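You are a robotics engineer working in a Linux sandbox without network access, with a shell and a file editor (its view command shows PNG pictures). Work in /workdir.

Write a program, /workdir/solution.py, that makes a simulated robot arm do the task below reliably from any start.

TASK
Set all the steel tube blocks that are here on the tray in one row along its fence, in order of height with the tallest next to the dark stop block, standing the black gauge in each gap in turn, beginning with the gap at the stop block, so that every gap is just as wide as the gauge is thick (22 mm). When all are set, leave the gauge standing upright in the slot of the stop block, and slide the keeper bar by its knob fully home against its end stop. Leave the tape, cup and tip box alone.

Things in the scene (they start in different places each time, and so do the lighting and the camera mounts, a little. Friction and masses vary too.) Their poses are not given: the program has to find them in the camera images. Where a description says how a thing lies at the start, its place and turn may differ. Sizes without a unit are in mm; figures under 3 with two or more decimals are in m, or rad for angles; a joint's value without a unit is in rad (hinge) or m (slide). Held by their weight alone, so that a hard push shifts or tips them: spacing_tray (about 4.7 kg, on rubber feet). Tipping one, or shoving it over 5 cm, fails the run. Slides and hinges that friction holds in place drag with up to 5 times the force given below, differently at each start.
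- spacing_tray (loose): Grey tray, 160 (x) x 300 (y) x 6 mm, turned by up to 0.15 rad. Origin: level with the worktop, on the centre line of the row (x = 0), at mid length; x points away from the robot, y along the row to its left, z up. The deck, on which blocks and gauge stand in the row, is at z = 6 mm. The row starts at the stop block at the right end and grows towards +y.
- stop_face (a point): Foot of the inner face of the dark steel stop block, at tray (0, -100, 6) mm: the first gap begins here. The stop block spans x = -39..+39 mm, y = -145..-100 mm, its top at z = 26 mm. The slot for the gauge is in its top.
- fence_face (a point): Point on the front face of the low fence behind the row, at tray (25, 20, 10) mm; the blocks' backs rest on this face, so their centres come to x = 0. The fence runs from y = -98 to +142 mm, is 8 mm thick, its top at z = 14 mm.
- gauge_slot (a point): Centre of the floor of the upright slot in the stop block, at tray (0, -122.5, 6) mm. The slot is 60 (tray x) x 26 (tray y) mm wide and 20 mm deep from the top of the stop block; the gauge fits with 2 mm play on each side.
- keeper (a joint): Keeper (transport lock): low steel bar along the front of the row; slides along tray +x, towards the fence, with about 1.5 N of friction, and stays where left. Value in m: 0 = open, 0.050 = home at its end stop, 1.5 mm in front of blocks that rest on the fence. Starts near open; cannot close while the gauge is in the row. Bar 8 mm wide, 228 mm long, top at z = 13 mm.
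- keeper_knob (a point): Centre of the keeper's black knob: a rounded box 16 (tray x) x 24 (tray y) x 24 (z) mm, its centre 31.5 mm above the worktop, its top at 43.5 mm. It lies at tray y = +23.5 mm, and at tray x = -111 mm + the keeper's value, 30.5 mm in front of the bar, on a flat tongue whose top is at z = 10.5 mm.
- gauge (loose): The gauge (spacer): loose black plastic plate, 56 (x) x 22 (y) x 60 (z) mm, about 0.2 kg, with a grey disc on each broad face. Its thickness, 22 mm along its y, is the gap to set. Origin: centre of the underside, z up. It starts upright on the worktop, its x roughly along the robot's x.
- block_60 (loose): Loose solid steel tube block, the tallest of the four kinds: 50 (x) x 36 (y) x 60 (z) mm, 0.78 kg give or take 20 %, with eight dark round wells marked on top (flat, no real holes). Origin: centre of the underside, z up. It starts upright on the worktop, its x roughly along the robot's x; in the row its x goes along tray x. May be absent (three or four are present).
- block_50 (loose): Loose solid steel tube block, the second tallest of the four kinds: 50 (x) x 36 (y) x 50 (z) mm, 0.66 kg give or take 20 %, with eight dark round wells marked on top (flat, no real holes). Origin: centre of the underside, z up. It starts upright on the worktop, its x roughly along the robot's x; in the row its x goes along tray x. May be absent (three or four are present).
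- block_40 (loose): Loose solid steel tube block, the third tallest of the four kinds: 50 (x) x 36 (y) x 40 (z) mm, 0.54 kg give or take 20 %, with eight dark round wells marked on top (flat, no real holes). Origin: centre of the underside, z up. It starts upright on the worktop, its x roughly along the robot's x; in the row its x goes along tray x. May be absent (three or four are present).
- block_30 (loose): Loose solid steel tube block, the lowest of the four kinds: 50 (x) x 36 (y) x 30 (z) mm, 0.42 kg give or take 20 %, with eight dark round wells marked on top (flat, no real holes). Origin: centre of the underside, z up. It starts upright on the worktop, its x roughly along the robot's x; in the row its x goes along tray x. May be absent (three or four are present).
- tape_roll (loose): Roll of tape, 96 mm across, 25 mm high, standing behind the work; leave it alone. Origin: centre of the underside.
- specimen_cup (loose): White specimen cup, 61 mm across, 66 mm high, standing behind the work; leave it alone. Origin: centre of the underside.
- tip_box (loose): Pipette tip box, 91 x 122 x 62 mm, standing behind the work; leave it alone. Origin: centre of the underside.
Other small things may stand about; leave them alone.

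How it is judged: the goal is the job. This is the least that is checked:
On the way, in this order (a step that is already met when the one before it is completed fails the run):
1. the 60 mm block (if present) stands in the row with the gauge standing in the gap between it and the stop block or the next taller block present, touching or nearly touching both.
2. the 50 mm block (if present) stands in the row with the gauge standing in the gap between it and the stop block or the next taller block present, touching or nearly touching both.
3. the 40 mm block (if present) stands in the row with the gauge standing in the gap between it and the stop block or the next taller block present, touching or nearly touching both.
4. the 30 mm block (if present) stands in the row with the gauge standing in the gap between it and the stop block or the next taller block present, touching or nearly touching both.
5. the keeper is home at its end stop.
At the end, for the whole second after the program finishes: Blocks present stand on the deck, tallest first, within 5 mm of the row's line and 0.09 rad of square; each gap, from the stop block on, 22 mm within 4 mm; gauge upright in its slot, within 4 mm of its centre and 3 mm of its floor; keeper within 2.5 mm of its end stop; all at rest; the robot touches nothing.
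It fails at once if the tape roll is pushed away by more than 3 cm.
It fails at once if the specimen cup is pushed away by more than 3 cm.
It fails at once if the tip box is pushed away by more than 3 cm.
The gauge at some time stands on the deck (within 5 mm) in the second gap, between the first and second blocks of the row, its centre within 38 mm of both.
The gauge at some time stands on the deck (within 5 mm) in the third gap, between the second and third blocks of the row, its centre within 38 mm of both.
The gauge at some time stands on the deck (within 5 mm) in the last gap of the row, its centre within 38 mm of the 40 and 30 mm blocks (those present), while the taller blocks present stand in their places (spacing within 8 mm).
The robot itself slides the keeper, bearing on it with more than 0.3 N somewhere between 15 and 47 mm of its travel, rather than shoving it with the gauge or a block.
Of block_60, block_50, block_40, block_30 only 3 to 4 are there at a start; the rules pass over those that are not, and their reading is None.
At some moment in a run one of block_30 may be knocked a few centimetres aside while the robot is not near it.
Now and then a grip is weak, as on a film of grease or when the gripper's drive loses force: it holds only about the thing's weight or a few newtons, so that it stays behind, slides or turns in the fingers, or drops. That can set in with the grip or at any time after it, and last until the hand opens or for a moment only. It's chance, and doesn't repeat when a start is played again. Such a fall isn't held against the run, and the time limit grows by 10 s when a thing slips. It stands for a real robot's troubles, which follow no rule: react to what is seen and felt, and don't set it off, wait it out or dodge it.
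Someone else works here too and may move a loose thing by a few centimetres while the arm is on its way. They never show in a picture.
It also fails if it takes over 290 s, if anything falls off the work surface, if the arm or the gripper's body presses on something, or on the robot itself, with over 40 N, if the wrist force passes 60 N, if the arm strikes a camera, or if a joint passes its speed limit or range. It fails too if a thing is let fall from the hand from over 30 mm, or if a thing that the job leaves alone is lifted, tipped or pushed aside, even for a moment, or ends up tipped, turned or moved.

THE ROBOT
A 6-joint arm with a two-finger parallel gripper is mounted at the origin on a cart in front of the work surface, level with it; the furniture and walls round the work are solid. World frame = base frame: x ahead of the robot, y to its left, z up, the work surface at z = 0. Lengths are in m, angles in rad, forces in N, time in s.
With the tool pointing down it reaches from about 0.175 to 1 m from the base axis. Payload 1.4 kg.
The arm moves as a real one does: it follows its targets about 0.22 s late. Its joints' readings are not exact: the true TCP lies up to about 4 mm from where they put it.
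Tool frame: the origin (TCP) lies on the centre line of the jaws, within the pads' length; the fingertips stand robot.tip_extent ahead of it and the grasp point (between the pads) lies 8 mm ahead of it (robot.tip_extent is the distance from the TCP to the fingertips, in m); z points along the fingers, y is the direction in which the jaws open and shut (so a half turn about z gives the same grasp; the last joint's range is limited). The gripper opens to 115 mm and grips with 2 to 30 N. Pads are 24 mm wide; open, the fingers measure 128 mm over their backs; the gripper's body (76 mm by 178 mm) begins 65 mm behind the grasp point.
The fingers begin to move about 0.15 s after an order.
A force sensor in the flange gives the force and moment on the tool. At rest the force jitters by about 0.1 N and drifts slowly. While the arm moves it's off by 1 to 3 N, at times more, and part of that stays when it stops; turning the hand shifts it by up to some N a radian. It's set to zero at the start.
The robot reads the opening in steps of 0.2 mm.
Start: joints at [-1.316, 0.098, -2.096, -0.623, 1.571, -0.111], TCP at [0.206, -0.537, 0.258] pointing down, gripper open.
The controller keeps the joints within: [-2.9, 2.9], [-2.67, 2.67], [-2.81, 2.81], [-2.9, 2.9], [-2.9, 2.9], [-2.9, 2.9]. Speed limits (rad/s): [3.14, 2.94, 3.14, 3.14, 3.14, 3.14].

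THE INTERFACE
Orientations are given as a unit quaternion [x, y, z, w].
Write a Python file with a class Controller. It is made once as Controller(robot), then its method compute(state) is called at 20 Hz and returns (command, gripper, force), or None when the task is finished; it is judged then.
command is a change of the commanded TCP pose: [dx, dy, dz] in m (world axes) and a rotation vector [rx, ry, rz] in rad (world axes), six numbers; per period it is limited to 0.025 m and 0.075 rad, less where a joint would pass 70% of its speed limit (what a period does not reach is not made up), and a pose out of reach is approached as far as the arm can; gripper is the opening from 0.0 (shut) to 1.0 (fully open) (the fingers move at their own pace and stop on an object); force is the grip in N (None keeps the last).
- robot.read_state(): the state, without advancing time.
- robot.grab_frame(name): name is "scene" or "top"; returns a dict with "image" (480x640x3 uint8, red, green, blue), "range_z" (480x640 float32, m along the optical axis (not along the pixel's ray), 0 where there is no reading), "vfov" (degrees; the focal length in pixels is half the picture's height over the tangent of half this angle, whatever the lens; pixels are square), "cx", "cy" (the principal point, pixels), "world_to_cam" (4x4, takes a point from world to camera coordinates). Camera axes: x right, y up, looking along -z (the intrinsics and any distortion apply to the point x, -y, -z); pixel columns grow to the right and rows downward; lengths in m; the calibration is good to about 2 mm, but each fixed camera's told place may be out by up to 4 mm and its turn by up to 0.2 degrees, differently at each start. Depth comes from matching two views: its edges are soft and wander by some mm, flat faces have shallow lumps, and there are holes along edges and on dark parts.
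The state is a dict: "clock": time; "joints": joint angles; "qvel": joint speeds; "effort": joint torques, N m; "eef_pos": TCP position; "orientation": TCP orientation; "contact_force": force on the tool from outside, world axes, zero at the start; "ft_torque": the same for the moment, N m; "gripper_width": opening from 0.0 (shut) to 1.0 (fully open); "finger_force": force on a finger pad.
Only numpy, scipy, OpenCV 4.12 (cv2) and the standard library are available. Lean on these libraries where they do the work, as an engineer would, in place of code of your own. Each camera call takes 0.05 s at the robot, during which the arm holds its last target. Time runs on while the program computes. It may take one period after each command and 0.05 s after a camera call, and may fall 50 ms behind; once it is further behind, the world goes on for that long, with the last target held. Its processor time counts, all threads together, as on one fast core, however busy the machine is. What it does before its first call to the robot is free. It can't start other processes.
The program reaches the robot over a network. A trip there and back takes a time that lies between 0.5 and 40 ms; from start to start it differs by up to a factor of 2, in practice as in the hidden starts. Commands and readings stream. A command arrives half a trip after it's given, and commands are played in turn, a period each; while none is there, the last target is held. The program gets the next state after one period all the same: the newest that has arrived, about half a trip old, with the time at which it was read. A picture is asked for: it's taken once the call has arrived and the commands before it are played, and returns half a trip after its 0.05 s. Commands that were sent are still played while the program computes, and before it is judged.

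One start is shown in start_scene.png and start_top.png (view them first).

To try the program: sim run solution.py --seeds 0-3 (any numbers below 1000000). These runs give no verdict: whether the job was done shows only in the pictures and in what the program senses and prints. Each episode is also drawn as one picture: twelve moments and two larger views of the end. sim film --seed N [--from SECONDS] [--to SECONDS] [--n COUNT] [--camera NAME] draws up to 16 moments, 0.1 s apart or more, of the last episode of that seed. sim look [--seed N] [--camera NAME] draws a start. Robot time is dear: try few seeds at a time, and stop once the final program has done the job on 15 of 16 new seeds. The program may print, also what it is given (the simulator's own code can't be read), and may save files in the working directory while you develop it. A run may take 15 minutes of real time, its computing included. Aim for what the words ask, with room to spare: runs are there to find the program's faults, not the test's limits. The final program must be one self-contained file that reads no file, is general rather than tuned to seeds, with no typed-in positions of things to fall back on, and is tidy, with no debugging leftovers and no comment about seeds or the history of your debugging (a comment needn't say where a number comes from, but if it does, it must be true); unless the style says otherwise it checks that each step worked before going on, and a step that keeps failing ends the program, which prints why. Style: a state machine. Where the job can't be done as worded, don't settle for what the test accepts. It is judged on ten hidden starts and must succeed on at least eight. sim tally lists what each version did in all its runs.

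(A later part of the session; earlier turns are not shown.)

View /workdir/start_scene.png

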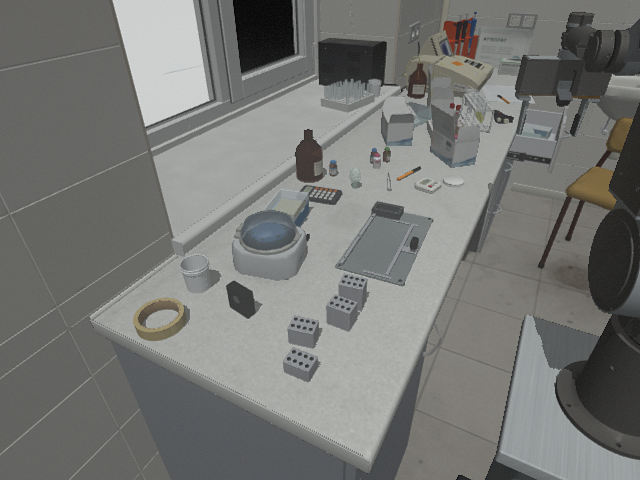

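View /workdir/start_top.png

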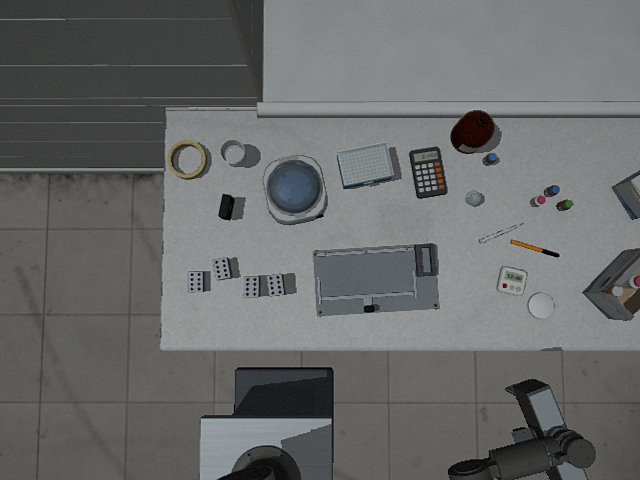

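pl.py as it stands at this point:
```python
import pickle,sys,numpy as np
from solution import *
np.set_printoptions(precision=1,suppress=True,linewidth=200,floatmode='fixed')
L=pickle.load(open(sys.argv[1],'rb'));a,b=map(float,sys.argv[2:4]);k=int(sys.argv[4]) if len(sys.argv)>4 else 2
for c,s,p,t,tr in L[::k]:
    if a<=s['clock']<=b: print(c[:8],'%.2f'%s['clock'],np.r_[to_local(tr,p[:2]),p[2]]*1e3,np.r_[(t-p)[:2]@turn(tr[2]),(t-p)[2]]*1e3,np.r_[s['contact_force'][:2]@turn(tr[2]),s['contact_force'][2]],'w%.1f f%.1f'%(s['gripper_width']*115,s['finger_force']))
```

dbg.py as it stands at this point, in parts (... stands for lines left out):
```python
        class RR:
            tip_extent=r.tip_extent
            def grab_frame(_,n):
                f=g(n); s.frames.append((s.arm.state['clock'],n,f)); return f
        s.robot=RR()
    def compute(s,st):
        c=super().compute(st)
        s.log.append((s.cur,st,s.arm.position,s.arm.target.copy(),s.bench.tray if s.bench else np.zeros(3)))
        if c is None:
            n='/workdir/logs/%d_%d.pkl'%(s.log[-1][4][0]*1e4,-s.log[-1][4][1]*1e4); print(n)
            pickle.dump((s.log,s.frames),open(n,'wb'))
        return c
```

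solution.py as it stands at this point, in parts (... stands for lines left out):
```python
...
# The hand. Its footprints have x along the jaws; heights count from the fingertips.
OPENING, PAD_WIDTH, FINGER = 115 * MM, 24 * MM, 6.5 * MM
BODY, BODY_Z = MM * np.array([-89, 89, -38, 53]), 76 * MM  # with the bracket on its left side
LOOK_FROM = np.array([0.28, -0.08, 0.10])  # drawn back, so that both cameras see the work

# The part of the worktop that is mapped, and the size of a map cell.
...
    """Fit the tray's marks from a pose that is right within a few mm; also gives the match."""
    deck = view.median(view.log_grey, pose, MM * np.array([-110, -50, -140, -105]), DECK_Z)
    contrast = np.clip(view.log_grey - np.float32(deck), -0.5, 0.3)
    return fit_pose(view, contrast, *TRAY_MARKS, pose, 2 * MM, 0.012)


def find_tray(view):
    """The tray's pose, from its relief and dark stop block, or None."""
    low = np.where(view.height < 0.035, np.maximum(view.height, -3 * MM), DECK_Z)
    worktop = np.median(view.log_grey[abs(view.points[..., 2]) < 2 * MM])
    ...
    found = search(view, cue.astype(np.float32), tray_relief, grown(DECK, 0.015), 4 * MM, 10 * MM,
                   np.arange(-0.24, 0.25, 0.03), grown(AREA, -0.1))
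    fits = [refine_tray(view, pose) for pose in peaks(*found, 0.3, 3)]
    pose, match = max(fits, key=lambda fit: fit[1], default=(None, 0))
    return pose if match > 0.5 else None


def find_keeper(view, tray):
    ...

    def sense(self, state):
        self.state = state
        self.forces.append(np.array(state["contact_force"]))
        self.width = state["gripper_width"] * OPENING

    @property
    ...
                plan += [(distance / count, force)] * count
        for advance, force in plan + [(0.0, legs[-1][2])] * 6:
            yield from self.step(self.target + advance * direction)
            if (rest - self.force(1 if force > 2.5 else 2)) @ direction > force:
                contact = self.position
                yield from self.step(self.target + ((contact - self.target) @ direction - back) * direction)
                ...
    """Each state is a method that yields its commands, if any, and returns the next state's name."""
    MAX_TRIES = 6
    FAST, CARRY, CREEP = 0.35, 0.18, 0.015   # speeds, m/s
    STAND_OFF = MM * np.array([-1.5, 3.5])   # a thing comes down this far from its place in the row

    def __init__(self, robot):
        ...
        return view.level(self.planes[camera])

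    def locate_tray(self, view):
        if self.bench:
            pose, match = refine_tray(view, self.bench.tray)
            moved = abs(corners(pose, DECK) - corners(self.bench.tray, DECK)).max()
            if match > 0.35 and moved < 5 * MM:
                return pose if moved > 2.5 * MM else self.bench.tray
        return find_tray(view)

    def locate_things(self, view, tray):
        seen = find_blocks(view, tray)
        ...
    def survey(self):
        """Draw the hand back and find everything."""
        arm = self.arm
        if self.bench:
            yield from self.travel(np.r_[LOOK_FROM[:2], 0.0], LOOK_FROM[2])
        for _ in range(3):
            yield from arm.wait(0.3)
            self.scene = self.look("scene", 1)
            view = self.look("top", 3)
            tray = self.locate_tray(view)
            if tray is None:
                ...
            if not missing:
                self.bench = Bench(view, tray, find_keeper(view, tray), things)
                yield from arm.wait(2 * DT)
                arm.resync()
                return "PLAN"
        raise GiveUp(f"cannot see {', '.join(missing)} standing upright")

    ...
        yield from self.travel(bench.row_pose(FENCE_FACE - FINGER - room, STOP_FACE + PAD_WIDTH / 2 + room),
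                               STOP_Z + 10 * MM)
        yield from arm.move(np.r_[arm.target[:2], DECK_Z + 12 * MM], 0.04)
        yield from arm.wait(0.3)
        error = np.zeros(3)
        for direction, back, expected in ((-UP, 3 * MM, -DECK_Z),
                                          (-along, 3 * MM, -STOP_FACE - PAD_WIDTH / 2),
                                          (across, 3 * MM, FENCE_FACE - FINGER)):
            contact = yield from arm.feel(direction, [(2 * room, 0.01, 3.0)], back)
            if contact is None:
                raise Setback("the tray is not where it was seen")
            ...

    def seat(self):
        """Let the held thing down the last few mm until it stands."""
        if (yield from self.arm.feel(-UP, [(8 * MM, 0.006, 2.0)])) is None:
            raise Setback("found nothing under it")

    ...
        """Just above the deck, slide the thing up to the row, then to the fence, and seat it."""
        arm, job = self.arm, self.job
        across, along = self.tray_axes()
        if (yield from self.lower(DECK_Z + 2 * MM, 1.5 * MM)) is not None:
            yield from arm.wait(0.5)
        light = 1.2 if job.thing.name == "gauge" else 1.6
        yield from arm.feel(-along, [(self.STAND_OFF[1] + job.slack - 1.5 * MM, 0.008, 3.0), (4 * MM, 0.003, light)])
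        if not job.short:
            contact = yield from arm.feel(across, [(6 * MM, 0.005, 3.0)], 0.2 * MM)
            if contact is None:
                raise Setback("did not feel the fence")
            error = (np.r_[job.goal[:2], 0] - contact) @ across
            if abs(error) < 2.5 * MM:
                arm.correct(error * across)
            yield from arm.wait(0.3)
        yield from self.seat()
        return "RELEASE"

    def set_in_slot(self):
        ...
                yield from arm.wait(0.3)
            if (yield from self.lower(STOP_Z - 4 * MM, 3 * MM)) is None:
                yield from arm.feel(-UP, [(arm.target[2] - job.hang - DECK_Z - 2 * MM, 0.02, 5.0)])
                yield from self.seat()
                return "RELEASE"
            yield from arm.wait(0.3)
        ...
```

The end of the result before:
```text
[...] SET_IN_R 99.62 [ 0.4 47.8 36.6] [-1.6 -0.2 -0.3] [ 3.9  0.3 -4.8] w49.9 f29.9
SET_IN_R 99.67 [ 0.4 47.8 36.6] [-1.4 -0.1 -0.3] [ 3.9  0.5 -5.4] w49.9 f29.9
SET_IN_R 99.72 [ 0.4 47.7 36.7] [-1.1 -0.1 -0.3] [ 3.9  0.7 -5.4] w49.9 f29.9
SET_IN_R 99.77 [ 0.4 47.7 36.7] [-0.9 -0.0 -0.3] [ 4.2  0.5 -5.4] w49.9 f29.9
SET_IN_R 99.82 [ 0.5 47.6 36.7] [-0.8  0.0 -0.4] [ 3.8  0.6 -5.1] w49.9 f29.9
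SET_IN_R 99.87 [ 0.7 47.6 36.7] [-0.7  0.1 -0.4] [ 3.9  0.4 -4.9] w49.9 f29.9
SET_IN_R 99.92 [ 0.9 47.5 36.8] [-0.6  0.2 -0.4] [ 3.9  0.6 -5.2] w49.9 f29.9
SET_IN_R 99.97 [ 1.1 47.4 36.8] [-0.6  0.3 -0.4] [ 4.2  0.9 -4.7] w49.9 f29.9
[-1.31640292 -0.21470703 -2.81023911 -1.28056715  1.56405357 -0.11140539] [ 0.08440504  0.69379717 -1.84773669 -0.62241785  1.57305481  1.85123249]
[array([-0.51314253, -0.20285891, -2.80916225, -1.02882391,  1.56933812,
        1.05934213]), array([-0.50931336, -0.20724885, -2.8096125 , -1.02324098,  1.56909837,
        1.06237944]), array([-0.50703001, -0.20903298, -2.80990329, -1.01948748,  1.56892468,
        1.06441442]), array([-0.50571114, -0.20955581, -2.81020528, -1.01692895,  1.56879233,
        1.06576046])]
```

```bash
cd /workdir; cat > t4.py <<'E'
import pickle,numpy as np
from solution import *
L=pickle.load(open('logs/a.log','rb'))
for a,b in((66.6,68.2),(81.7,83.2),(97.6,99.7)):
  S=[l for l in L if a<l[1]['clock']<b]
  R=turn(S[0][4][2]);F=np.array([l[1]['contact_force'][:2]@R for l in S]);T=np.array([l[1]['ft_torque'][:2]@R for l in S]);y=[to_local(l[4],l[2][:2])[1]*1e3 for l in S]
  F-=F[:6].mean(0);T-=T[:6].mean(0)
  print('y ',' '.join('%5.1f'%v for v in y));print('F ',' '.join('%5.2f'%v for v in F[:,1]));print('T ',' '.join('%5.2f'%v for v in T[:,0]/.2));print('TF',' '.join('%5.2f'%v for v in (T[:,0]-.035*F[:,1])/.165));print()
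L1,_=pickle.load(open('exp1.pkl','rb'))
S=[s for t,s,p in L1 if t in('py','py2')];F=np.array([s['contact_force'] for s in S]);T=np.array([s['ft_torque'] for s in S])
for i,j in((1,0),(0,1)):
    k=np.polyfit(F[:,i],T[:,j],1);print(k,F[:,i].std(),T[:,j].std(),(T[:,j]-np.polyval(k,F[:,i])).std())
S=[l[1] for l in L]+[l[1] for l in L1];P=np.array([s['eef_pos'] for s in S]);q=np.array([s['joints'][2] for s in S]);r=np.sqrt(P[:,0]**2+P[:,1]**2-.064**2)
A=lambda r,z:np.c_[r*r+z*z,r,z,np.ones_like(r)];c=np.linalg.lstsq(A(r,P[:,2]),np.cos(q),rcond=None)[0];print(c,(A(r,P[:,2])@c-np.cos(q)).std())
for R in(.3,.31,.32,.33,.34):print(R,[-np.arccos(A(np.sqrt([R*R-.064**2]),np.array([z]))@c).round(2) for z in(.12,.16,.2,.25)])
E
python3 t4.py
```

```text
y    2.2   2.2   2.2   2.1   2.1   1.9   1.7   1.3   0.9   0.5   0.2  -0.1  -0.3  -0.5  -0.7  -0.8  -1.0  -1.2  -1.3  -1.5  -1.6  -1.8  -1.9  -2.0  -2.1  -2.2  -2.4  -2.5  -2.6  -2.7  -2.7  -2.8
F   0.10 -0.33 -0.20  0.11  0.09  0.23  0.59  0.37  0.00  0.04  0.55  0.65  0.57  0.19  0.06  0.18  0.18  0.26  0.36 -0.08  0.24  0.04  0.36  0.52  0.87  0.87  0.70  1.18  1.80  1.92  2.17  2.58
T  -0.04 -0.04 -0.08  0.10  0.06  0.01  0.03  0.07 -0.04 -0.06  0.07  0.05  0.08  0.08 -0.04  0.05  0.06  0.00  0.14 -0.07  0.03 -0.01  0.41  0.49  0.59  0.71  0.52  1.32  1.35  1.62  1.94  1.89
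TF -0.07  0.02 -0.05  0.09  0.05 -0.04 -0.09  0.01 -0.05 -0.08 -0.03 -0.08 -0.02  0.05 -0.06  0.02  0.03 -0.05  0.09 -0.07 -0.01 -0.02  0.42  0.48  0.53  0.67  0.48  1.35  1.26  1.56  1.90  1.75

y   32.8  32.8  32.8  32.8  32.8  32.7  32.6  32.3  31.9  31.5  31.1  30.8  30.5  30.3  30.1  29.9  29.8  29.7  29.6  29.5  29.4  29.2  29.0  28.8  28.7  28.5  28.3  28.2  28.2  28.2
F  -0.01 -0.05  0.15 -0.16  0.18 -0.11 -0.41 -0.47 -0.31 -0.30  0.37  0.31  0.07  0.04  0.10  0.18  0.37  0.95  0.98  0.94  0.79  0.78  0.70  1.10  1.06  1.52  1.04  1.14  1.30  1.36
T  -0.00 -0.02 -0.03  0.05  0.01 -0.00  0.07 -0.02 -0.04  0.01  0.01  0.00  0.02 -0.03 -0.01  0.26  0.65  1.04  1.17  1.24  1.23  1.17  1.25  1.16  1.27  1.25  1.17  1.16  1.19  1.23
TF -0.00 -0.01 -0.07  0.09 -0.03  0.02  0.17  0.07  0.02  0.07 -0.07 -0.06  0.01 -0.04 -0.03  0.27  0.71  1.05  1.21  1.30  1.32  1.26  1.37  1.18  1.31  1.19  1.20  1.16  1.16  1.21

y   53.9  53.9  53.9  53.9  53.9  53.7  53.5  53.3  53.0  52.6  52.2  51.9  51.6  51.4  51.2  51.1  50.9  50.7  50.6  50.4  50.3  50.1  50.0  49.8  49.7  49.5  49.4  49.2  49.1  49.0  49.0  48.9  48.8  48.6  48.5  48.4  48.2  48.1  48.0  47.9  47.8  47.8
F  -0.18 -0.01  0.13 -0.35  0.20  0.22  0.05  0.13  0.08  0.16  0.02  0.13 -0.02  0.18 -0.02  0.14 -0.05 -0.10  0.62  0.68  0.41  0.25  0.17  0.35  0.23  0.38  0.03 -0.08  0.60  1.05  1.30  1.44  1.10  1.22  1.77  1.61  1.80  1.74  1.62  1.45  1.22  1.42
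T  -0.09 -0.01 -0.02  0.01 -0.01  0.13  0.08 -0.01  0.08 -0.00 -0.05 -0.07 -0.06  0.02 -0.07  0.07  0.01  0.01  0.05 -0.03  0.05  0.01  0.04  0.06  0.06 -0.00  0.02  0.10  0.27  0.90  1.08  1.16  1.22  1.30  1.80  1.76  1.76  1.77  1.74  1.71  1.69  1.72
TF -0.07 -0.01 -0.05  0.08 -0.06  0.11  0.09 -0.04  0.08 -0.04 -0.07 -0.12 -0.07 -0.01 -0.09  0.05  0.02  0.03 -0.08 -0.19 -0.02 -0.04  0.02  0.00  0.02 -0.08  0.02  0.14  0.19  0.87  1.04  1.10  1.25  1.31  1.81  1.79  1.75  1.78  1.76  1.77  1.79  1.78

[ 0.02981514 -0.00066903] 0.34528768090000395 0.013999934691205841 0.009487635192574086
[-0.0254824  -0.02064605] 0.2689691818803382 0.011686253323374373 0.009465278020498097
[ 2.57155476 -0.85653417 -0.4331345  -0.90997557] 0.0009831921044648887
0.3 [array([-2.84]), array([-2.8]), array([-2.75]), array([-2.66])]
0.31 [array([-2.82]), array([-2.78]), array([-2.73]), array([-2.65])]
0.32 [array([-2.8]), array([-2.76]), array([-2.71]), array([-2.63])]
0.33 [array([-2.77]), array([-2.74]), array([-2.69]), array([-2.62])]
0.34 [array([-2.75]), array([-2.72]), array([-2.67]), array([-2.6])]
```

```bash
cd /workdir; cat > ed.py <<'E'
def edit(pairs,f='/workdir/solution.py'):
    s=open(f).read()
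    for a,b in pairs:
        assert s.count(a)==1,(s.count(a),a)
        s=s.replace(a,b)
    open(f,'w').write(s)
E
python3 - <<'E'
from ed import edit
edit([
("LOOK_FROM = np.array([0.28, -0.08, 0.10])","SENSOR_Z = 0.2  # from the force sensor down to about where a held thing is touched\nLOOK_FROM = np.array([0.30, -0.08, 0.17])"),
("""    return fit_pose(view, contrast, *TRAY_MARKS, pose, 2 * MM, 0.012)
""","""    xyz, pattern = TRAY_MARKS
    tallest_near = cv2.dilate(view.height, np.ones((7, 7)))
    in_sight = view.sample(tallest_near, at_height(to_world(pose, xyz[None, :, :2]), xyz[:, 2]))[0] < 0.025
    if in_sight.mean() < 0.25:
        return pose, 0.0
    return fit_pose(view, contrast, xyz[in_sight], pattern[in_sight], pose, 2 * MM, 0.012)
"""),
('''"""The tray's pose, from its relief and dark stop block, or None."""''','''"""The tray's pose, from its relief and dark stop block, and how well its marks match there."""'''),
("""    pose, match = max(fits, key=lambda fit: fit[1], default=(None, 0))
    return pose if match > 0.5 else None
""","""    return max(fits, key=lambda fit: fit[1], default=(None, 0.0))
"""),
("""        if self.bench:
            pose, match = refine_tray(view, self.bench.tray)
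            moved = abs(corners(pose, DECK) - corners(self.bench.tray, DECK)).max()
            if match > 0.35 and moved < 5 * MM:
                return pose if moved > 2.5 * MM else self.bench.tray
        return find_tray(view)
""","""        \"\"\"The tray's pose. The first fit, of the bare tray, stands unless it has clearly moved.\"\"\"
        known = self.bench.tray if self.bench else None
        fits = [refine_tray(view, known)] if self.bench else []
        if not fits or fits[0][1] < 0.5:
            fits.append(find_tray(view))
        pose, match = max(fits, key=lambda fit: fit[1])
        if match < 0.4 or (self.bench and abs(corners(pose, DECK) - corners(known, DECK)).max() < 2 * MM):
            return known
        return pose
"""),
("""        self.forces.append(np.array(state["contact_force"]))
""","""        # Side forces follow from the moment, which is far less noisy than the force reading.
        moment = state["ft_torque"]
        self.forces.append([-moment[1] / SENSOR_Z, moment[0] / SENSOR_Z, state["contact_force"][2]])
"""),
("""                arm.resync()
""","""                if np.linalg.norm(arm.position - arm.target) > 3 * MM or not self.touched_off and not self.tries:
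                    arm.resync()
"""),
("""            if (rest - self.force(1 if force > 2.5 else 2)) @ direction > force:""","""            if (rest - self.force(2 if direction[2] and force < 2.5 else 1)) @ direction > force:"""),
("[(2 * room, 0.01, 3.0)], back)","[(2 * room, 0.01, 2.5)], back)"),
("STAND_OFF = MM * np.array([-1.5, 3.5])","STAND_OFF = MM * np.array([-2.0, 4.5])"),
("[(8 * MM, 0.006, 2.0)])) is None","[(8 * MM, 0.006, 1.5)], 0.6 * MM)) is None"),
("""        if (yield from self.lower(DECK_Z + 2 * MM, 1.5 * MM)) is not None:
            yield from arm.wait(0.5)
        light = 1.2 if job.thing.name == "gauge" else 1.6
        yield from arm.feel(-along, [(self.STAND_OFF[1] + job.slack - 1.5 * MM, 0.008, 3.0), (4 * MM, 0.003, light)])
        if not job.short:
            contact = yield from arm.feel(across, [(6 * MM, 0.005, 3.0)], 0.2 * MM)
""","""        if (yield from self.lower(DECK_Z + 3 * MM, 2 * MM)) is not None:
            yield from arm.wait(0.6)
        yield from arm.wait(0.15)
        # A block slides under about 1 N, so the touch is light; the gauge alone takes less.
        light = 0.45 if job.thing.name == "gauge" else 0.8
        free = self.STAND_OFF[1] + job.slack if job.slack else 1.5 * MM
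        yield from arm.feel(-along, [(free, 0.007, 1.5), (self.STAND_OFF[1] + job.slack + 4 * MM - free, 0.003, light)],
                            0.3 * MM)
        if not job.short:
            contact = yield from arm.feel(across, [(6 * MM, 0.005, 1.2)], 0.3 * MM)
"""),
("""            yield from arm.wait(0.3)
        yield from self.seat()
""","""        yield from self.seat()
"""),
])
edit([("""                f=g(n); s.frames.append((s.arm.state['clock'],n,f)); return f""","""                f=g(n); s.frames.append((s.arm.state['clock'],n,f)); return f"""),
("""            n='/workdir/logs/%d_%d.pkl'%(s.log[-1][4][0]*1e4,-s.log[-1][4][1]*1e4); print(n)
            pickle.dump((s.log,s.frames),open(n,'wb'))
""","""            n='/workdir/logs/%d_%d'%(s.log[30][4][0]*1e3,-s.log[30][4][1]*1e3); print(n)
            pickle.dump(s.log,open(n+'.log','wb'))
            for i in range(0,len(s.frames),24): pickle.dump(s.frames[i:i+24],open(n+'.fr%02d'%(i//24),'wb'))
""")],'/workdir/dbg.py')
E
rm logs/*; cat solution.py dbg.py > dev.py; time sim run dev.py --seeds 0-2
```

```text
seed 0: ran (157.82 s, 1.16 s of it while the program computed)
  peaks (forces smoothed over 0.04 s; joint_speed as a share of its limit): {'wrist_N': 27.56, 'joint_speed': 0.47}; upsets: ['block_30 knocked at 49.9 s']
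  printed:
            keeper 6.2 off [ 0.  0. 19.]
    [  0.8 s] touch off on the tray
            keeper 6.2 off [-3.1 -4.  20.7]
    [ 10.3 s] stand the gauge in the gap for block_60
           ge(-3.5 -88.8 0.005) keeper 6.2 off [-3.1 -4.  20.7]
    [ 29.3 s] set block_60 against the gauge
           60(-0.6 -59.8 -0.007) ge(-3.4 -89.3 0.005) keeper 6.2 off [-3.1 -4.  20.7]
    [ 45.4 s] stand the gauge in the gap for block_50
           60(-1.2 -59.4 0.001) ge(-4.1 -29.6 0.001) keeper 6.2 off [-2.9 -4.  20.7]
    [ 60.0 s] set block_50 against the gauge
           60(-1.1 -59.7 -0.007) 50(-0.7 -1.5 0.005) ge(-3.8 -30.2 0.008) keeper 6.2 off [-3.1 -4.  20.7]
    [ 74.6 s] stand the gauge in the gap for block_40
           60(-1.1 -59.9 -0.010) 50(-1.4 -1.3 0.001) ge(-3.7 29.8 0.020) keeper 6.2 off [-2.9 -4.  20.7]
    [ 88.8 s] set block_40 against the gauge
           60(-1.1 -59.9 -0.010) 50(-1.3 -1.7 0.001) 40(-0.9 57.0 -0.003) ge(-3.5 28.3 -0.037) keeper 6.2 off [-3.  -4.  20.7]
    [104.4 s] stand the gauge in the gap for block_30
           60(-1.1 -59.9 -0.010) 40(-0.8 56.2 0.001) 50(-1.4 -1.6 -0.003) ge(-3.8 86.0 0.023) keeper 6.2 off [-2.8 -4.  20.7]
    [118.3 s] set block_30 against the gauge
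           40(-0.9 55.8 -0.003) 60(-1.1 -59.9 -0.010) 50(-1.4 -1.4 -0.007) 30(-0.8 114.8 0.001) ge(-3.8 84.5 -0.014) keeper 6.2 off [-2.9 -4.  20.7]
    [133.5 s] stand the gauge in its slot
           40(-0.8 56.1 -0.003) 60(-1.1 -59.7 -0.007) 50(-1.3 -1.6 -0.010) 30(-0.9 114.8 0.005) ge(1.0 -121.9 -0.003) keeper 6.2 off [-2.9 -4.  20.7]
    [147.2 s] close the keeper
           40(-0.8 56.1 -0.003) 60(-1.1 -59.9 -0.010) 50(-1.4 -1.5 0.001) 30(-0.9 114.8 0.001) ge(0.9 -121.8 -0.003) keeper 49.2 off [-2.9 -4.  20.7]
    [156.4 s] done
    /workdir/logs/525_285
seed 1: ran (127.08 s, 0.99 s of it while the program computed)
  peaks (forces smoothed over 0.04 s; joint_speed as a share of its limit): {'wrist_N': 28.23, 'joint_speed': 0.54}; upsets: ['block_30 knocked at 41.2 s']
  printed:
            keeper 1.2 off [ 0.  0. 19.]
    [  0.8 s] touch off on the tray
            keeper 1.2 off [ 1.8 -7.3 20.6]
    [ 11.1 s] stand the gauge in the gap for block_60
           ge(-3.2 -88.6 0.001) keeper 1.2 off [ 1.8 -7.3 20.6]
    [ 29.5 s] set block_60 against the gauge
           60(-0.5 -58.9 0.009) ge(-3.1 -89.1 0.001) keeper 1.2 off [ 1.8 -7.3 20.6]
    [ 46.1 s] stand the gauge in the gap for block_40
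           60(-1.4 -58.2 -0.006) ge(-4.5 -29.1 0.031) keeper 1.2 off [ 2.  -7.3 20.6]
    [ 61.2 s] set block_40 against the gauge
           60(-1.2 -58.5 -0.002) 40(-0.8 -0.2 0.001) ge(-4.6 -29.7 0.020) keeper 1.2 off [ 2.  -7.3 20.6]
    [ 76.1 s] stand the gauge in the gap for block_30
           60(-1.2 -58.5 0.005) 40(-0.7 -0.3 -0.002) ge(-3.4 29.6 0.001) keeper 1.2 off [ 2.2 -7.2 20.6]
    [ 90.4 s] set block_30 against the gauge
           60(-1.2 -58.5 0.005) 40(-0.7 -0.5 0.001) 30(-0.9 58.6 0.013) ge(-3.9 28.5 0.020) keeper 1.2 off [ 2.3 -7.2 20.6]
    [103.7 s] stand the gauge in its slot
           60(-1.2 -58.5 -0.002) 40(-0.7 -0.5 0.005) 30(-0.9 58.6 0.005) ge(1.5 -122.0 0.001) keeper 1.2 off [ 2.3 -7.2 20.6]
    [116.2 s] close the keeper
           60(-1.2 -58.4 -0.002) 40(-0.7 -0.5 0.001) 30(-0.9 58.6 0.005) ge(1.2 -122.1 -0.006) keeper 48.8 off [ 2.3 -7.2 20.6]
    [125.6 s] done
    /workdir/logs/522_224
seed 2: ran (162.32 s, 1.12 s of it while the program computed)
  peaks (forces smoothed over 0.04 s; joint_speed as a share of its limit): {'wrist_N': 28.42, 'joint_speed': 0.51}; upsets: ['block_60 was moved 19 mm at 12.3 s', 'block_30 knocked at 48.8 s']
  printed:
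            keeper 0.4 off [ 0.  0. 19.]
    [  0.8 s] touch off on the tray
            keeper 0.4 off [-4.  -4.4 20.6]
    [ 10.4 s] stand the gauge in the gap for block_60
           ge(-2.9 -90.6 0.017) keeper 0.4 off [-4.  -4.4 20.6]
    [ 30.0 s] set block_60 against the gauge
           60(-0.8 -60.3 -0.005) ge(-3.4 -91.4 -0.016) keeper 0.4 off [-3.9 -4.4 20.6]
    [ 46.3 s] stand the gauge in the gap for block_50
           60(-0.8 -60.4 -0.005) ge(-3.6 -29.3 0.029) keeper 0.4 off [-3.7 -4.4 20.6]
    [ 60.7 s] set block_50 against the gauge
           60(-0.6 -60.7 0.006) 50(-0.8 -2.2 0.010) ge(-3.3 -30.9 -0.001) keeper 0.4 off [-3.7 -4.4 20.6]
    [ 75.6 s] stand the gauge in the gap for block_40
           60(-0.6 -60.7 0.010) 50(-1.0 -2.3 0.002) ge(-3.9 26.3 0.014) keeper 0.4 off [-3.4 -4.4 20.6]
    [ 89.8 s] set block_40 against the gauge
           60(-0.7 -60.7 0.010) 50(-1.0 -2.7 0.002) 40(-0.7 56.2 -0.005) ge(-3.8 25.8 -0.013) keeper 0.4 off [-3.4 -4.4 20.6]
    [103.4 s] stand the gauge in the gap for block_30
           50(-1.0 -2.6 0.002) 60(-0.7 -60.7 0.010) 40(-0.6 56.2 -0.005) ge(-3.7 85.1 0.006) keeper 0.4 off [-3.3 -4.4 20.6]
    [118.0 s] set block_30 against the gauge
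           50(-1.0 -2.6 0.002) 60(-0.6 -60.8 0.010) 30(-1.0 114.3 0.010) 40(-0.6 55.9 -0.001) ge(-3.8 83.4 -0.001) keeper 0.4 off [-3.3 -4.4 20.6]
    [137.8 s] stand the gauge in its slot
           50(-1.0 -2.6 0.002) 60(-0.6 -60.7 0.010) 30(-1.0 114.3 0.010) 40(-0.4 55.5 -0.005) ge(1.9 -122.9 0.014) keeper 0.4 off [-3.3 -4.4 20.6]
    [151.6 s] close the keeper
           50(-1.0 -2.6 0.002) 60(-0.6 -60.7 0.010) 30(-0.9 114.3 0.002) 40(-0.4 55.5 -0.005) ge(2.1 -123.3 0.059) keeper 49.4 off [-3.3 -4.4 20.6]
    [160.9 s] done
    /workdir/logs/540_203
seed 0 drawn, picture: /workdir/pics/film_25_0.png
seed 1 drawn, picture: /workdir/pics/film_25_1.png
seed 2 drawn, picture: /workdir/pics/film_25_2.png
3 run

real	2m3.610s
user	0m0.021s
sys	0m0.011s
```

View /workdir/pics/film_25_2.png

```bash
cd /workdir; cat > pk.py <<'E'
import pickle,sys,numpy as np,itertools
for f in sys.argv[1:]:
    L=pickle.load(open(f,'rb'));o=[]
    for k,g in itertools.groupby(L,lambda l:l[0]):
        g=list(g);n=[np.linalg.norm(l[1]['contact_force']) for l in g];i=np.argmax(n)
        if n[i]>13:o.append('%s %.0fN@%.1f'%(k,n[i],g[i][1]['clock']))
    print(f,'; '.join(o))
E
python3 pk.py logs/*.log; python3 pl.py logs/540_203.log 140 149.5 3;python3 pl.py logs/540_203.log 154 159 3; python3 pl.py logs/522_224.log 49.5 51.5 1
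```

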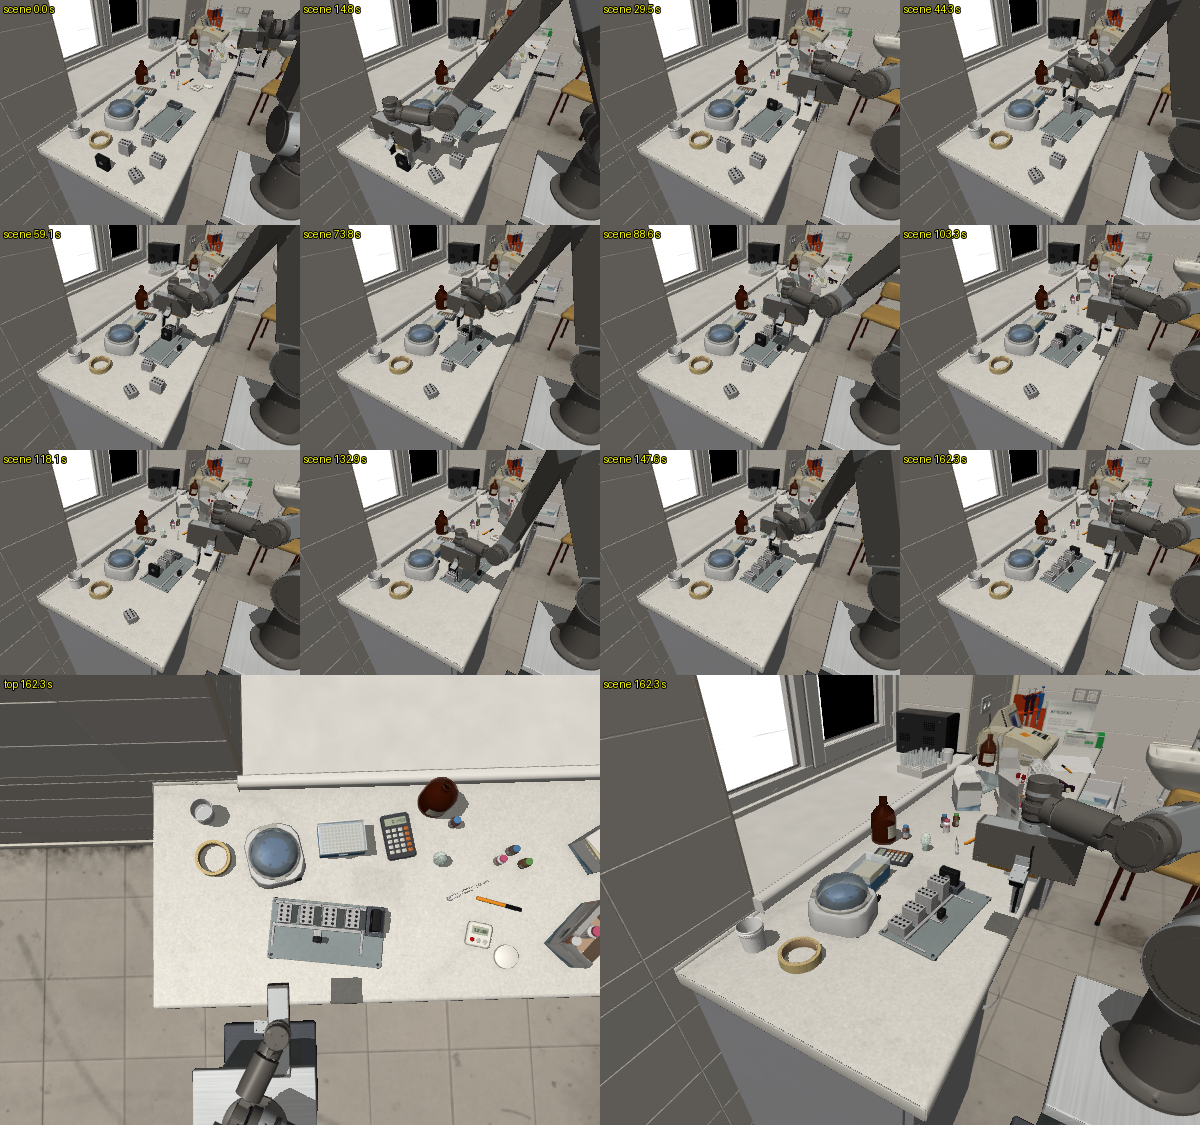

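```text
logs/522_224.log TOUCH_OFF 30N@5.1; RELEASE 14N@26.1; PICK 17N@33.5; SET_IN_ROW 14N@54.0; RELEASE 16N@57.9; RELEASE 16N@87.2; RELEASE 16N@100.3; PICK 15N@107.5; CLOSE_KEEPER 24N@122.8
logs/525_285.log TOUCH_OFF 27N@5.0; RELEASE 15N@115.1; CLOSE_KEEPER 19N@153.6
logs/540_203.log TOUCH_OFF 30N@5.2; RELEASE 14N@26.6; RELEASE 15N@43.0; RELEASE 16N@72.2; SET_IN_ROW 15N@86.5; RELEASE 19N@86.6; RELEASE 16N@100.1; SET_IN_ROW 13N@114.7; RELEASE 19N@114.8; PUSH_TO_FENCE 21N@134.9; CLOSE_KEEPER 27N@158.1
PICK 140.13 [-3.0 85.8 70.9] [-0.0  0.1 -4.2] [-0.2 -0.9 -0.2] w77.9 f0.0
PICK 140.28 [-3.0 85.8 68.6] [-0.0  0.1 -4.1] [-0.7 -1.1 -0.0] w77.9 f0.0
PICK 140.43 [-2.9 85.8 66.5] [-0.1  0.1 -4.9] [-1.1 -0.8  0.0] w77.9 f0.0
PICK 140.58 [-2.9 85.8 64.3] [-0.1  0.1 -7.0] [-0.5 -0.9  0.3] w77.9 f0.0
PICK 140.73 [-2.8 85.8 61.1] [-0.2  0.1 -8.0] [-0.7 -1.6  0.5] w77.9 f0.0
PICK 140.88 [-3.0 85.8 56.7] [-0.0  0.1 -7.9] [-0.5 -0.5  1.3] w77.9 f0.0
PICK 141.03 [-3.1 85.8 52.4] [ 0.1  0.1 -6.4] [-0.4 -0.8 -0.1] w77.9 f0.0
PICK 141.18 [-3.2 85.8 48.3] [ 0.2  0.1 -2.3] [-0.3 -0.7  0.1] w77.9 f0.0
PICK 141.33 [-3.2 85.8 46.3] [ 0.2  0.1 -0.3] [-0.3 -1.5 -0.2] w77.9 f0.0
PICK 141.48 [-2.9 85.8 46.4] [-0.1  0.1 -0.4] [-0.1 -1.2 -0.0] w77.9 f0.0
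PICK 141.63 [-2.8 85.8 46.5] [-0.2  0.1 -0.5] [-0.0 -1.2 -0.2] w64.6 f0.0
PICK 141.78 [-3.0 85.7 46.4] [-0.0  0.2 -0.4] [-6.9 -0.7  6.8] w55.9 f20.0
CARRY 141.93 [-3.0 85.7 46.4] [-0.0  0.2  2.7] [-7.1 -1.0  6.7] w55.9 f20.0
CARRY 142.08 [-3.0 85.7 46.4] [-0.0  0.2 16.8] [-2.3 -1.5  1.8] w55.9 f20.0
CARRY 142.23 [-3.7 85.9 51.1] [ 0.7 -0.0 26.9] [-0.6 -1.7 -2.1] w55.9 f20.0
CARRY 142.38 [-2.7 85.7 65.9] [-0.3  0.2 26.9] [-0.1 -0.7 -2.1] w55.9 f20.0
CARRY 142.53 [-2.8 85.8 81.0] [-0.2  0.1 26.6] [-0.3 -0.4 -3.4] w55.9 f20.0
CARRY 142.68 [-3.3 85.9 95.0] [ 0.3  0.0 20.0] [-1.0 -1.6 -1.8] w55.9 f20.0
CARRY 142.83 [ -2.5  85.7 108.7] [-0.5  0.2  6.3] [-0.4  0.1 -1.6] w55.9 f20.0
CARRY 142.98 [ -2.5  85.7 114.3] [-0.5  0.2  0.7] [-0.6 -0.8 -1.7] w55.9 f20.0
CARRY 143.13 [ -3.2  85.8 114.0] [ 0.3 -7.0  1.0] [-0.4 -1.1 -2.4] w55.9 f20.0
CARRY 143.28 [ -3.3  85.0 114.0] [  0.8 -30.5   1.0] [-0.7 -0.8 -2.9] w55.9 f20.0
CARRY 143.43 [ -2.7  73.0 115.4] [  0.5 -45.3  -0.4] [ 0.0  0.6 -2.4] w55.9 f20.0
CARRY 143.58 [ -1.8  49.6 116.1] [  0.1 -48.7  -1.1] [-0.3 -1.1 -1.5] w55.9 f20.0
CARRY 143.73 [ -1.7  23.3 115.3] [  0.3 -49.3  -0.3] [-2.9 -0.9 -1.5] w55.9 f20.0
CARRY 143.88 [ -1.4  -3.3 115.1] [  0.4 -49.6  -0.1] [-2.0 -0.3  0.1] w55.9 f20.0
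CARRY 144.03 [ -0.9 -29.9 115.1] [  0.3 -49.8  -0.1] [-1.0 -1.7 -2.4] w55.9 f20.0
CARRY 144.18 [ -0.5 -56.6 115.1] [  0.3 -49.5  -0.1] [-1.1 -0.6 -1.7] w55.9 f20.0
CARRY 144.33 [ -0.1 -83.3 115.1] [  0.1 -36.2  -0.1] [-1.0  0.3 -1.9] w55.9 f20.0
CARRY 144.48 [   0.3 -106.5  115.1] [ -0.3 -13.5  -0.1] [-0.3 -1.6 -1.3] w55.9 f20.0
SET_IN_S 144.63 [   0.1 -116.8  114.9] [-0.1 -3.2 -0.5] [-0.2 -1.3 -1.9] w55.9 f20.0
SET_IN_S 144.78 [  -0.2 -118.7  114.9] [  0.2  -1.3 -11.7] [-0.3 -0.8 -1.8] w55.9 f20.0
SET_IN_S 144.93 [   0.5 -119.6  112.4] [ -0.5  -0.4 -23.3] [-0.5  0.0 -2.4] w55.9 f20.0
SET_IN_S 145.08 [   0.9 -120.2  101.3] [ -0.9   0.2 -19.3] [-1.0 -0.4 -1.9] w55.9 f20.0
SET_IN_S 145.23 [  -0.4 -119.7   87.2] [ 0.4 -0.3 -8.1] [-0.8 -1.1 -2.6] w55.9 f20.0
SET_IN_S 145.38 [  -0.4 -119.9   81.5] [ 0.4 -0.1 -5.2] [-0.5 -1.7 -2.0] w55.9 f20.0
SET_IN_S 145.53 [   0.3 -120.3   79.7] [-0.3  0.3 -6.3] [-0.0 -1.4 -1.0] w55.9 f20.0
SET_IN_S 145.68 [   0.3 -120.3   76.7] [-0.3  0.3 -6.1] [ 0.3 -1.0 -1.8] w55.9 f20.0
SET_IN_S 145.83 [   0.1 -120.1   73.4] [-0.1  0.1 -5.6] [-0.3 -0.9 -1.7] w55.9 f20.0
SET_IN_S 145.98 [   0.1 -120.1   70.4] [-0.1  0.1 -5.5] [-0.6 -1.2 -2.2] w55.9 f20.0
SET_IN_S 146.13 [   0.1 -120.1   67.5] [-0.1  0.1 -5.5] [-0.3 -0.8 -1.8] w55.9 f20.0
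SET_IN_S 146.28 [   0.1 -120.1   64.6] [-0.1  0.1 -2.6] [-0.5 -0.6 -1.6] w55.9 f20.0
SET_IN_S 146.43 [  -0.1 -120.0   62.5] [ 0.1  0.0 -0.5] [-0.6 -1.1 -2.1] w55.9 f20.0
SET_IN_S 146.58 [   0.0 -120.1   62.3] [-0.0  0.1 -3.3] [-0.6 -1.1 -2.2] w55.9 f20.0
SET_IN_S 146.73 [   0.2 -120.2   61.6] [-0.2  0.2 -5.6] [-0.6 -1.1 -2.5] w55.9 f20.0
SET_IN_S 146.88 [   0.0 -120.1   58.6] [-0.0  0.1 -5.6] [-0.1 -0.5 -2.3] w55.9 f20.0
SET_IN_S 147.03 [  -0.1 -120.1   55.4] [ 0.1  0.1 -5.4] [-0.0 -0.7 -1.6] w55.9 f20.0
SET_IN_S 147.18 [  -0.2 -120.0   52.5] [ 0.2  0.0 -4.5] [-0.1 -0.8 -2.2] w55.9 f20.0
SET_IN_S 147.33 [  -0.3 -120.0   49.5] [ 0.3 -0.0 -1.5] [ 0.4 -1.1 -2.0] w55.9 f20.0
SET_IN_S 147.48 [  -0.4 -119.9   48.0] [ 0.4 -0.1 -0.3] [-0.9 -1.1 -2.3] w55.9 f20.0
SET_IN_S 147.63 [  -0.1 -120.1   48.2] [ 0.1  0.1 -1.4] [-0.9 -0.9 -1.9] w55.9 f20.0
SET_IN_S 147.78 [   0.1 -120.2   47.9] [-0.1  0.2 -1.9] [-1.1 -1.0 -1.9] w55.9 f20.0
SET_IN_S 147.93 [  -0.0 -120.2   46.8] [ 0.0  0.2 -1.8] [-0.1 -1.3 -1.6] w55.9 f20.0
RELEASE 148.08 [   0.5 -120.5   46.6] [-0.5  0.5  0.6] [-1.7 -0.0  3.4] w55.9 f20.0
RELEASE 148.23 [   0.7 -120.6   46.6] [-0.7  0.6  0.6] [-1.7 -0.3  4.2] w55.9 f20.0
RELEASE 148.38 [   0.4 -120.4   46.6] [-0.4  0.4  0.6] [-0.4 -1.1 -0.1] w55.9 f20.0
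RELEASE 148.53 [   0.1 -120.3   46.8] [-0.1  0.3  0.3] [-0.7 -0.9 -0.1] w67.3 f0.0
RELEASE 148.68 [   0.0 -120.2   47.1] [-0.0  0.2  0.1] [-0.4 -1.1 -0.1] w69.8 f0.0
RELEASE 148.83 [   0.0 -120.2   47.2] [-0.0  0.2  2.0] [-0.6 -0.7 -0.5] w70.0 f0.0
RELEASE 148.98 [  -0.1 -120.1   47.4] [ 0.1  0.1 18.2] [-0.7 -0.8 -0.4] w70.0 f0.0
RELEASE 149.13 [  -0.7 -119.8   52.4] [ 0.7 -0.2 29.5] [-0.7  0.2 -1.3] w70.0 f0.0
SURVEY 149.28 [  -0.1 -120.1   69.1] [-0.0  0.2 14.9] [-0.8 -0.7  0.1] w70.0 f0.0
SURVEY 149.43 [   0.6 -120.5   82.5] [-6.5  5.4  3.5] [-1.0 -0.7 -0.8] w70.0 f0.0
CLOSE_KE 154.01 [-131.1   23.4   40.7] [-0.0  0.1 -5.7] [-0.1 -1.2 -0.7] w0.4 f0.0
CLOSE_KE 154.16 [-131.1   23.4   37.7] [-0.0  0.1 -5.7] [-0.9 -0.7  0.3] w0.4 f0.0
CLOSE_KE 154.31 [-131.1   23.4   34.7] [-0.0  0.1 -5.7] [ 0.3 -0.7  0.1] w0.4 f0.0
CLOSE_KE 154.46 [-131.1   23.4   31.7] [-0.0  0.1 -5.7] [-0.8 -0.7  0.0] w0.4 f0.0
CLOSE_KE 154.61 [-131.1   23.4   28.7] [-0.0  0.1 -2.7] [-0.5 -1.2 -0.2] w0.4 f0.0
CLOSE_KE 154.76 [-131.3   23.5   26.5] [ 0.2  0.0 -0.5] [-0.6 -1.4  0.0] w0.4 f0.0
CLOSE_KE 154.91 [-131.1   23.4   26.3] [ 3.7  0.1 -0.3] [-1.0 -1.4 -0.3] w0.4 f0.0
CLOSE_KE 155.06 [-129.7   22.8   26.6] [ 5.9  0.7 -0.6] [-0.4 -0.9  0.2] w0.4 f0.0
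CLOSE_KE 155.21 [-126.5   22.7   26.4] [ 6.5  0.8 -0.4] [-0.6 -1.4 -0.6] w0.4 f0.0
CLOSE_KE 155.36 [-123.7   22.8   26.2] [ 7.4  0.7 -0.2] [-7.8 -1.6  7.6] w0.4 f3.5
CLOSE_KE 155.51 [-120.2   22.8   26.2] [ 7.5  0.7 -0.2] [-7.7 -1.1  7.2] w0.4 f3.5
CLOSE_KE 155.66 [-116.4   22.8   26.2] [ 7.5  0.7 -0.2] [-7.7 -1.4  7.8] w0.4 f3.5
CLOSE_KE 155.81 [-112.8   22.8   26.2] [ 7.5  0.7 -0.2] [-7.4 -2.1  7.0] w0.4 f3.5
CLOSE_KE 155.96 [-109.1   22.8   26.2] [ 7.4  0.7 -0.2] [-7.5 -0.7  7.6] w0.4 f3.5
CLOSE_KE 156.11 [-105.4   22.8   26.2] [ 7.4  0.7 -0.2] [-7.9 -1.3  7.6] w0.4 f3.5
CLOSE_KE 156.26 [-101.7   22.8   26.2] [ 7.4  0.7 -0.2] [-7.5 -0.9  6.7] w0.4 f3.5
CLOSE_KE 156.41 [-98.0  22.8  26.3] [ 7.4  0.7 -0.3] [-7.6 -1.1  7.2] w0.4 f3.5
CLOSE_KE 156.56 [-94.3  22.8  26.3] [ 7.4  0.7 -0.3] [-7.5 -1.0  7.0] w0.4 f3.5
CLOSE_KE 156.71 [-90.6  22.8  26.3] [ 7.4  0.7 -0.3] [-7.8 -1.0  7.0] w0.4 f3.5
CLOSE_KE 156.86 [-86.9  22.8  26.3] [ 7.4  0.7 -0.3] [-7.0 -0.8  7.9] w0.4 f3.5
CLOSE_KE 157.01 [-83.2  22.8  26.3] [ 4.4  0.7 -0.3] [-7.9 -0.8  7.6] w0.4 f3.5
CLOSE_KE 157.16 [-80.4  22.8  26.3] [ 2.4  0.7 -0.3] [-7.3 -0.3  7.3] w0.4 f3.5
CLOSE_KE 157.31 [-79.2  22.8  26.3] [ 1.9  0.7 -0.3] [-7.7 -0.6  7.5] w0.4 f3.5
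CLOSE_KE 157.46 [-78.3  22.9  26.3] [ 1.8  0.6 -0.3] [-7.1 -0.9  7.4] w0.4 f3.5
CLOSE_KE 157.61 [-77.6  22.9  26.3] [ 1.8  0.6 -0.3] [-6.7 -0.7  7.5] w0.4 f3.5
CLOSE_KE 157.76 [-76.8  22.9  26.3] [ 1.8  0.6 -0.3] [-7.0 -0.7  7.3] w0.4 f3.5
CLOSE_KE 157.91 [-76.4  22.9  26.2] [ 2.1  0.6 -0.2] [-12.6  -0.4  13.7] w0.4 f6.3
CLOSE_KE 158.06 [-76.3  22.9  26.2] [-4.0  0.6 -0.2] [-17.6   0.1  18.4] w0.4 f9.0
CLOSE_KE 158.21 [-76.6  23.2  26.0] [-3.7  0.3  0.0] [-0.9 -1.1 -0.5] w0.4 f0.1
CLOSE_KE 158.36 [-79.0  23.9  25.3] [-1.3 -0.4  1.1] [-0.4 -1.1 -0.6] w0.4 f0.0
CLOSE_KE 158.51 [-80.0  23.8  25.7] [-0.3 -0.3 11.5] [-0.5 -1.0 -0.2] w0.4 f0.0
CLOSE_KE 158.66 [-80.4  23.6  28.4] [ 0.1 -0.1 30.2] [-0.1 -1.4 -0.9] w0.4 f0.0
CLOSE_KE 158.81 [-80.8  23.6  41.5] [ 0.5 -0.1 36.8] [-1.9 -1.7  0.1] w0.4 f0.0
CLOSE_KE 158.96 [-79.8  23.2  62.5] [-0.6  0.3 21.5] [ 0.6 -1.4 -1.5] w0.4 f0.0
PICK 49.54 [ -3.1 -86.6  50.8] [ 0.1  0.0 -4.8] [-1.0 -0.7  0.3] w77.9 f0.0
PICK 49.59 [ -3.1 -86.6  49.4] [ 0.1  0.1 -3.4] [-1.6 -0.0  0.4] w77.9 f0.0
PICK 49.64 [ -3.1 -86.6  48.2] [ 0.1  0.1 -2.2] [-1.8 -1.1  0.3] w77.9 f0.0
PICK 49.69 [ -3.1 -86.6  47.2] [ 0.1 -0.0 -1.2] [-1.1 -1.0  0.2] w77.9 f0.0
PICK 49.74 [ -3.2 -86.5  46.5] [ 0.2 -0.0 -0.5] [-1.1 -1.5  0.7] w77.9 f0.0
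PICK 49.79 [ -3.1 -86.6  46.3] [ 0.1 -0.0 -0.3] [-1.2 -0.9  0.4] w77.9 f0.0
PICK 49.84 [ -3.1 -86.6  46.3] [ 0.1  0.1 -0.3] [-0.8 -1.1  0.7] w77.9 f0.0
PICK 49.89 [ -3.0 -86.7  46.4] [-0.0  0.1 -0.4] [-1.1 -1.0  0.7] w77.9 f0.0
PICK 49.94 [ -2.9 -86.7  46.4] [-0.1  0.2 -0.4] [-1.3 -0.9  0.8] w77.9 f0.0
PICK 49.99 [ -2.9 -86.8  46.4] [-0.1  0.2 -0.4] [-1.2 -0.8  0.6] w76.3 f0.0
PICK 50.04 [ -2.9 -86.8  46.4] [-0.1  0.2 -0.4] [-1.4 -0.8  0.8] w70.5 f0.0
PICK 50.09 [ -2.9 -86.8  46.5] [-0.1  0.2 -0.5] [-1.1 -0.8  0.9] w63.4 f0.0
PICK 50.14 [ -2.9 -86.8  46.4] [-0.1  0.3 -0.4] [-3.0  0.1  3.4] w55.9 f10.4
PICK 50.19 [ -2.9 -86.8  46.4] [-0.1  0.3 -0.4] [-2.9  0.2  3.0] w55.9 f20.0
CARRY 50.24 [ -2.9 -86.8  46.4] [-0.1  0.3  0.2] [-2.8  0.2  3.0] w55.9 f20.0
CARRY 50.29 [ -2.9 -86.8  46.4] [-0.1  0.3  2.7] [-3.3  0.6  3.7] w55.9 f20.0
CARRY 50.34 [ -2.9 -86.8  46.4] [-0.1  0.3  7.0] [-3.3  0.6  3.8] w55.9 f20.0
CARRY 50.39 [ -2.9 -86.8  46.4] [-0.1  0.3 11.9] [-3.0  0.6  4.2] w55.9 f20.0
CARRY 50.44 [ -3.0 -86.8  46.5] [-0.0  0.2 16.8] [-1.6 -1.2  0.7] w55.9 f20.0
CARRY 50.49 [ -3.3 -86.5  46.7] [ 0.3 -0.1 21.4] [-0.1 -1.8 -2.2] w55.9 f20.0
CARRY 50.54 [ -3.6 -86.2  48.2] [ 0.6 -0.4 24.9] [-0.1 -1.5 -3.2] w55.9 f20.0
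CARRY 50.59 [ -3.6 -86.2  51.4] [ 0.6 -0.4 26.6] [-0.6 -1.4 -2.3] w55.9 f20.0
CARRY 50.64 [ -3.4 -86.4  55.9] [ 0.4 -0.2 27.1] [-1.1 -0.1 -2.3] w55.9 f20.0
CARRY 50.69 [ -3.1 -86.6  61.2] [ 0.1  0.0 26.7] [-0.5 -0.5 -2.2] w55.9 f20.0
CARRY 50.74 [ -2.9 -86.8  66.6] [-0.1  0.3 26.2] [-0.9 -1.6 -2.2] w55.9 f20.0
CARRY 50.79 [ -2.8 -86.9  72.0] [-0.2  0.4 25.8] [-1.2 -0.6 -1.6] w55.9 f20.0
CARRY 50.84 [ -2.8 -86.9  77.0] [-0.2  0.3 25.7] [-1.3 -0.8 -1.9] w55.9 f20.0
CARRY 50.89 [ -3.0 -86.7  81.8] [-0.0  0.2 25.8] [-0.3 -0.2 -0.7] w55.9 f20.0
CARRY 50.94 [ -3.2 -86.5  86.4] [ 0.2 -0.0 25.5] [-0.4 -0.0 -1.3] w55.9 f20.0
CARRY 50.99 [ -3.3 -86.4  91.0] [ 0.3 -0.1 23.3] [-1.7 -0.2 -1.2] w55.9 f20.0
CARRY 51.04 [ -3.2 -86.5  95.8] [ 0.2 -0.1 19.2] [-1.6 -0.8 -1.6] w55.9 f20.0
CARRY 51.09 [ -3.1 -86.6 100.6] [ 0.1  0.0 14.4] [-0.7  0.2 -2.0] w55.9 f20.0
CARRY 51.14 [ -2.9 -86.8 105.3] [-0.1  0.2  9.7] [-2.1 -0.2 -2.4] w55.9 f20.0
CARRY 51.19 [ -2.7 -87.0 109.3] [-0.3  0.4  5.7] [-0.6  0.2 -2.0] w55.9 f20.0
CARRY 51.24 [ -2.5 -87.2 112.2] [-0.5  0.6  2.8] [-1.2 -0.2 -2.5] w55.9 f20.0
CARRY 51.29 [ -2.5 -87.2 113.8] [-0.5  0.6  1.2] [-0.7  0.4 -1.8] w55.9 f20.0
CARRY 51.34 [ -2.7 -87.0 114.3] [-0.3  0.4  0.7] [-1.2 -0.4 -1.7] w55.9 f20.0
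CARRY 51.39 [ -2.9 -86.8 114.3] [-0.1  0.7  0.7] [-1.2 -0.4 -1.8] w55.9 f20.0
CARRY 51.44 [ -3.1 -86.6 114.1] [0.0 2.3 0.9] [-1.4 -0.1 -1.8] w55.9 f20.0
CARRY 51.49 [ -3.2 -86.5 114.0] [-0.0  6.2  1.0] [-1.3 -0.4 -2.1] w55.9 f20.0
```

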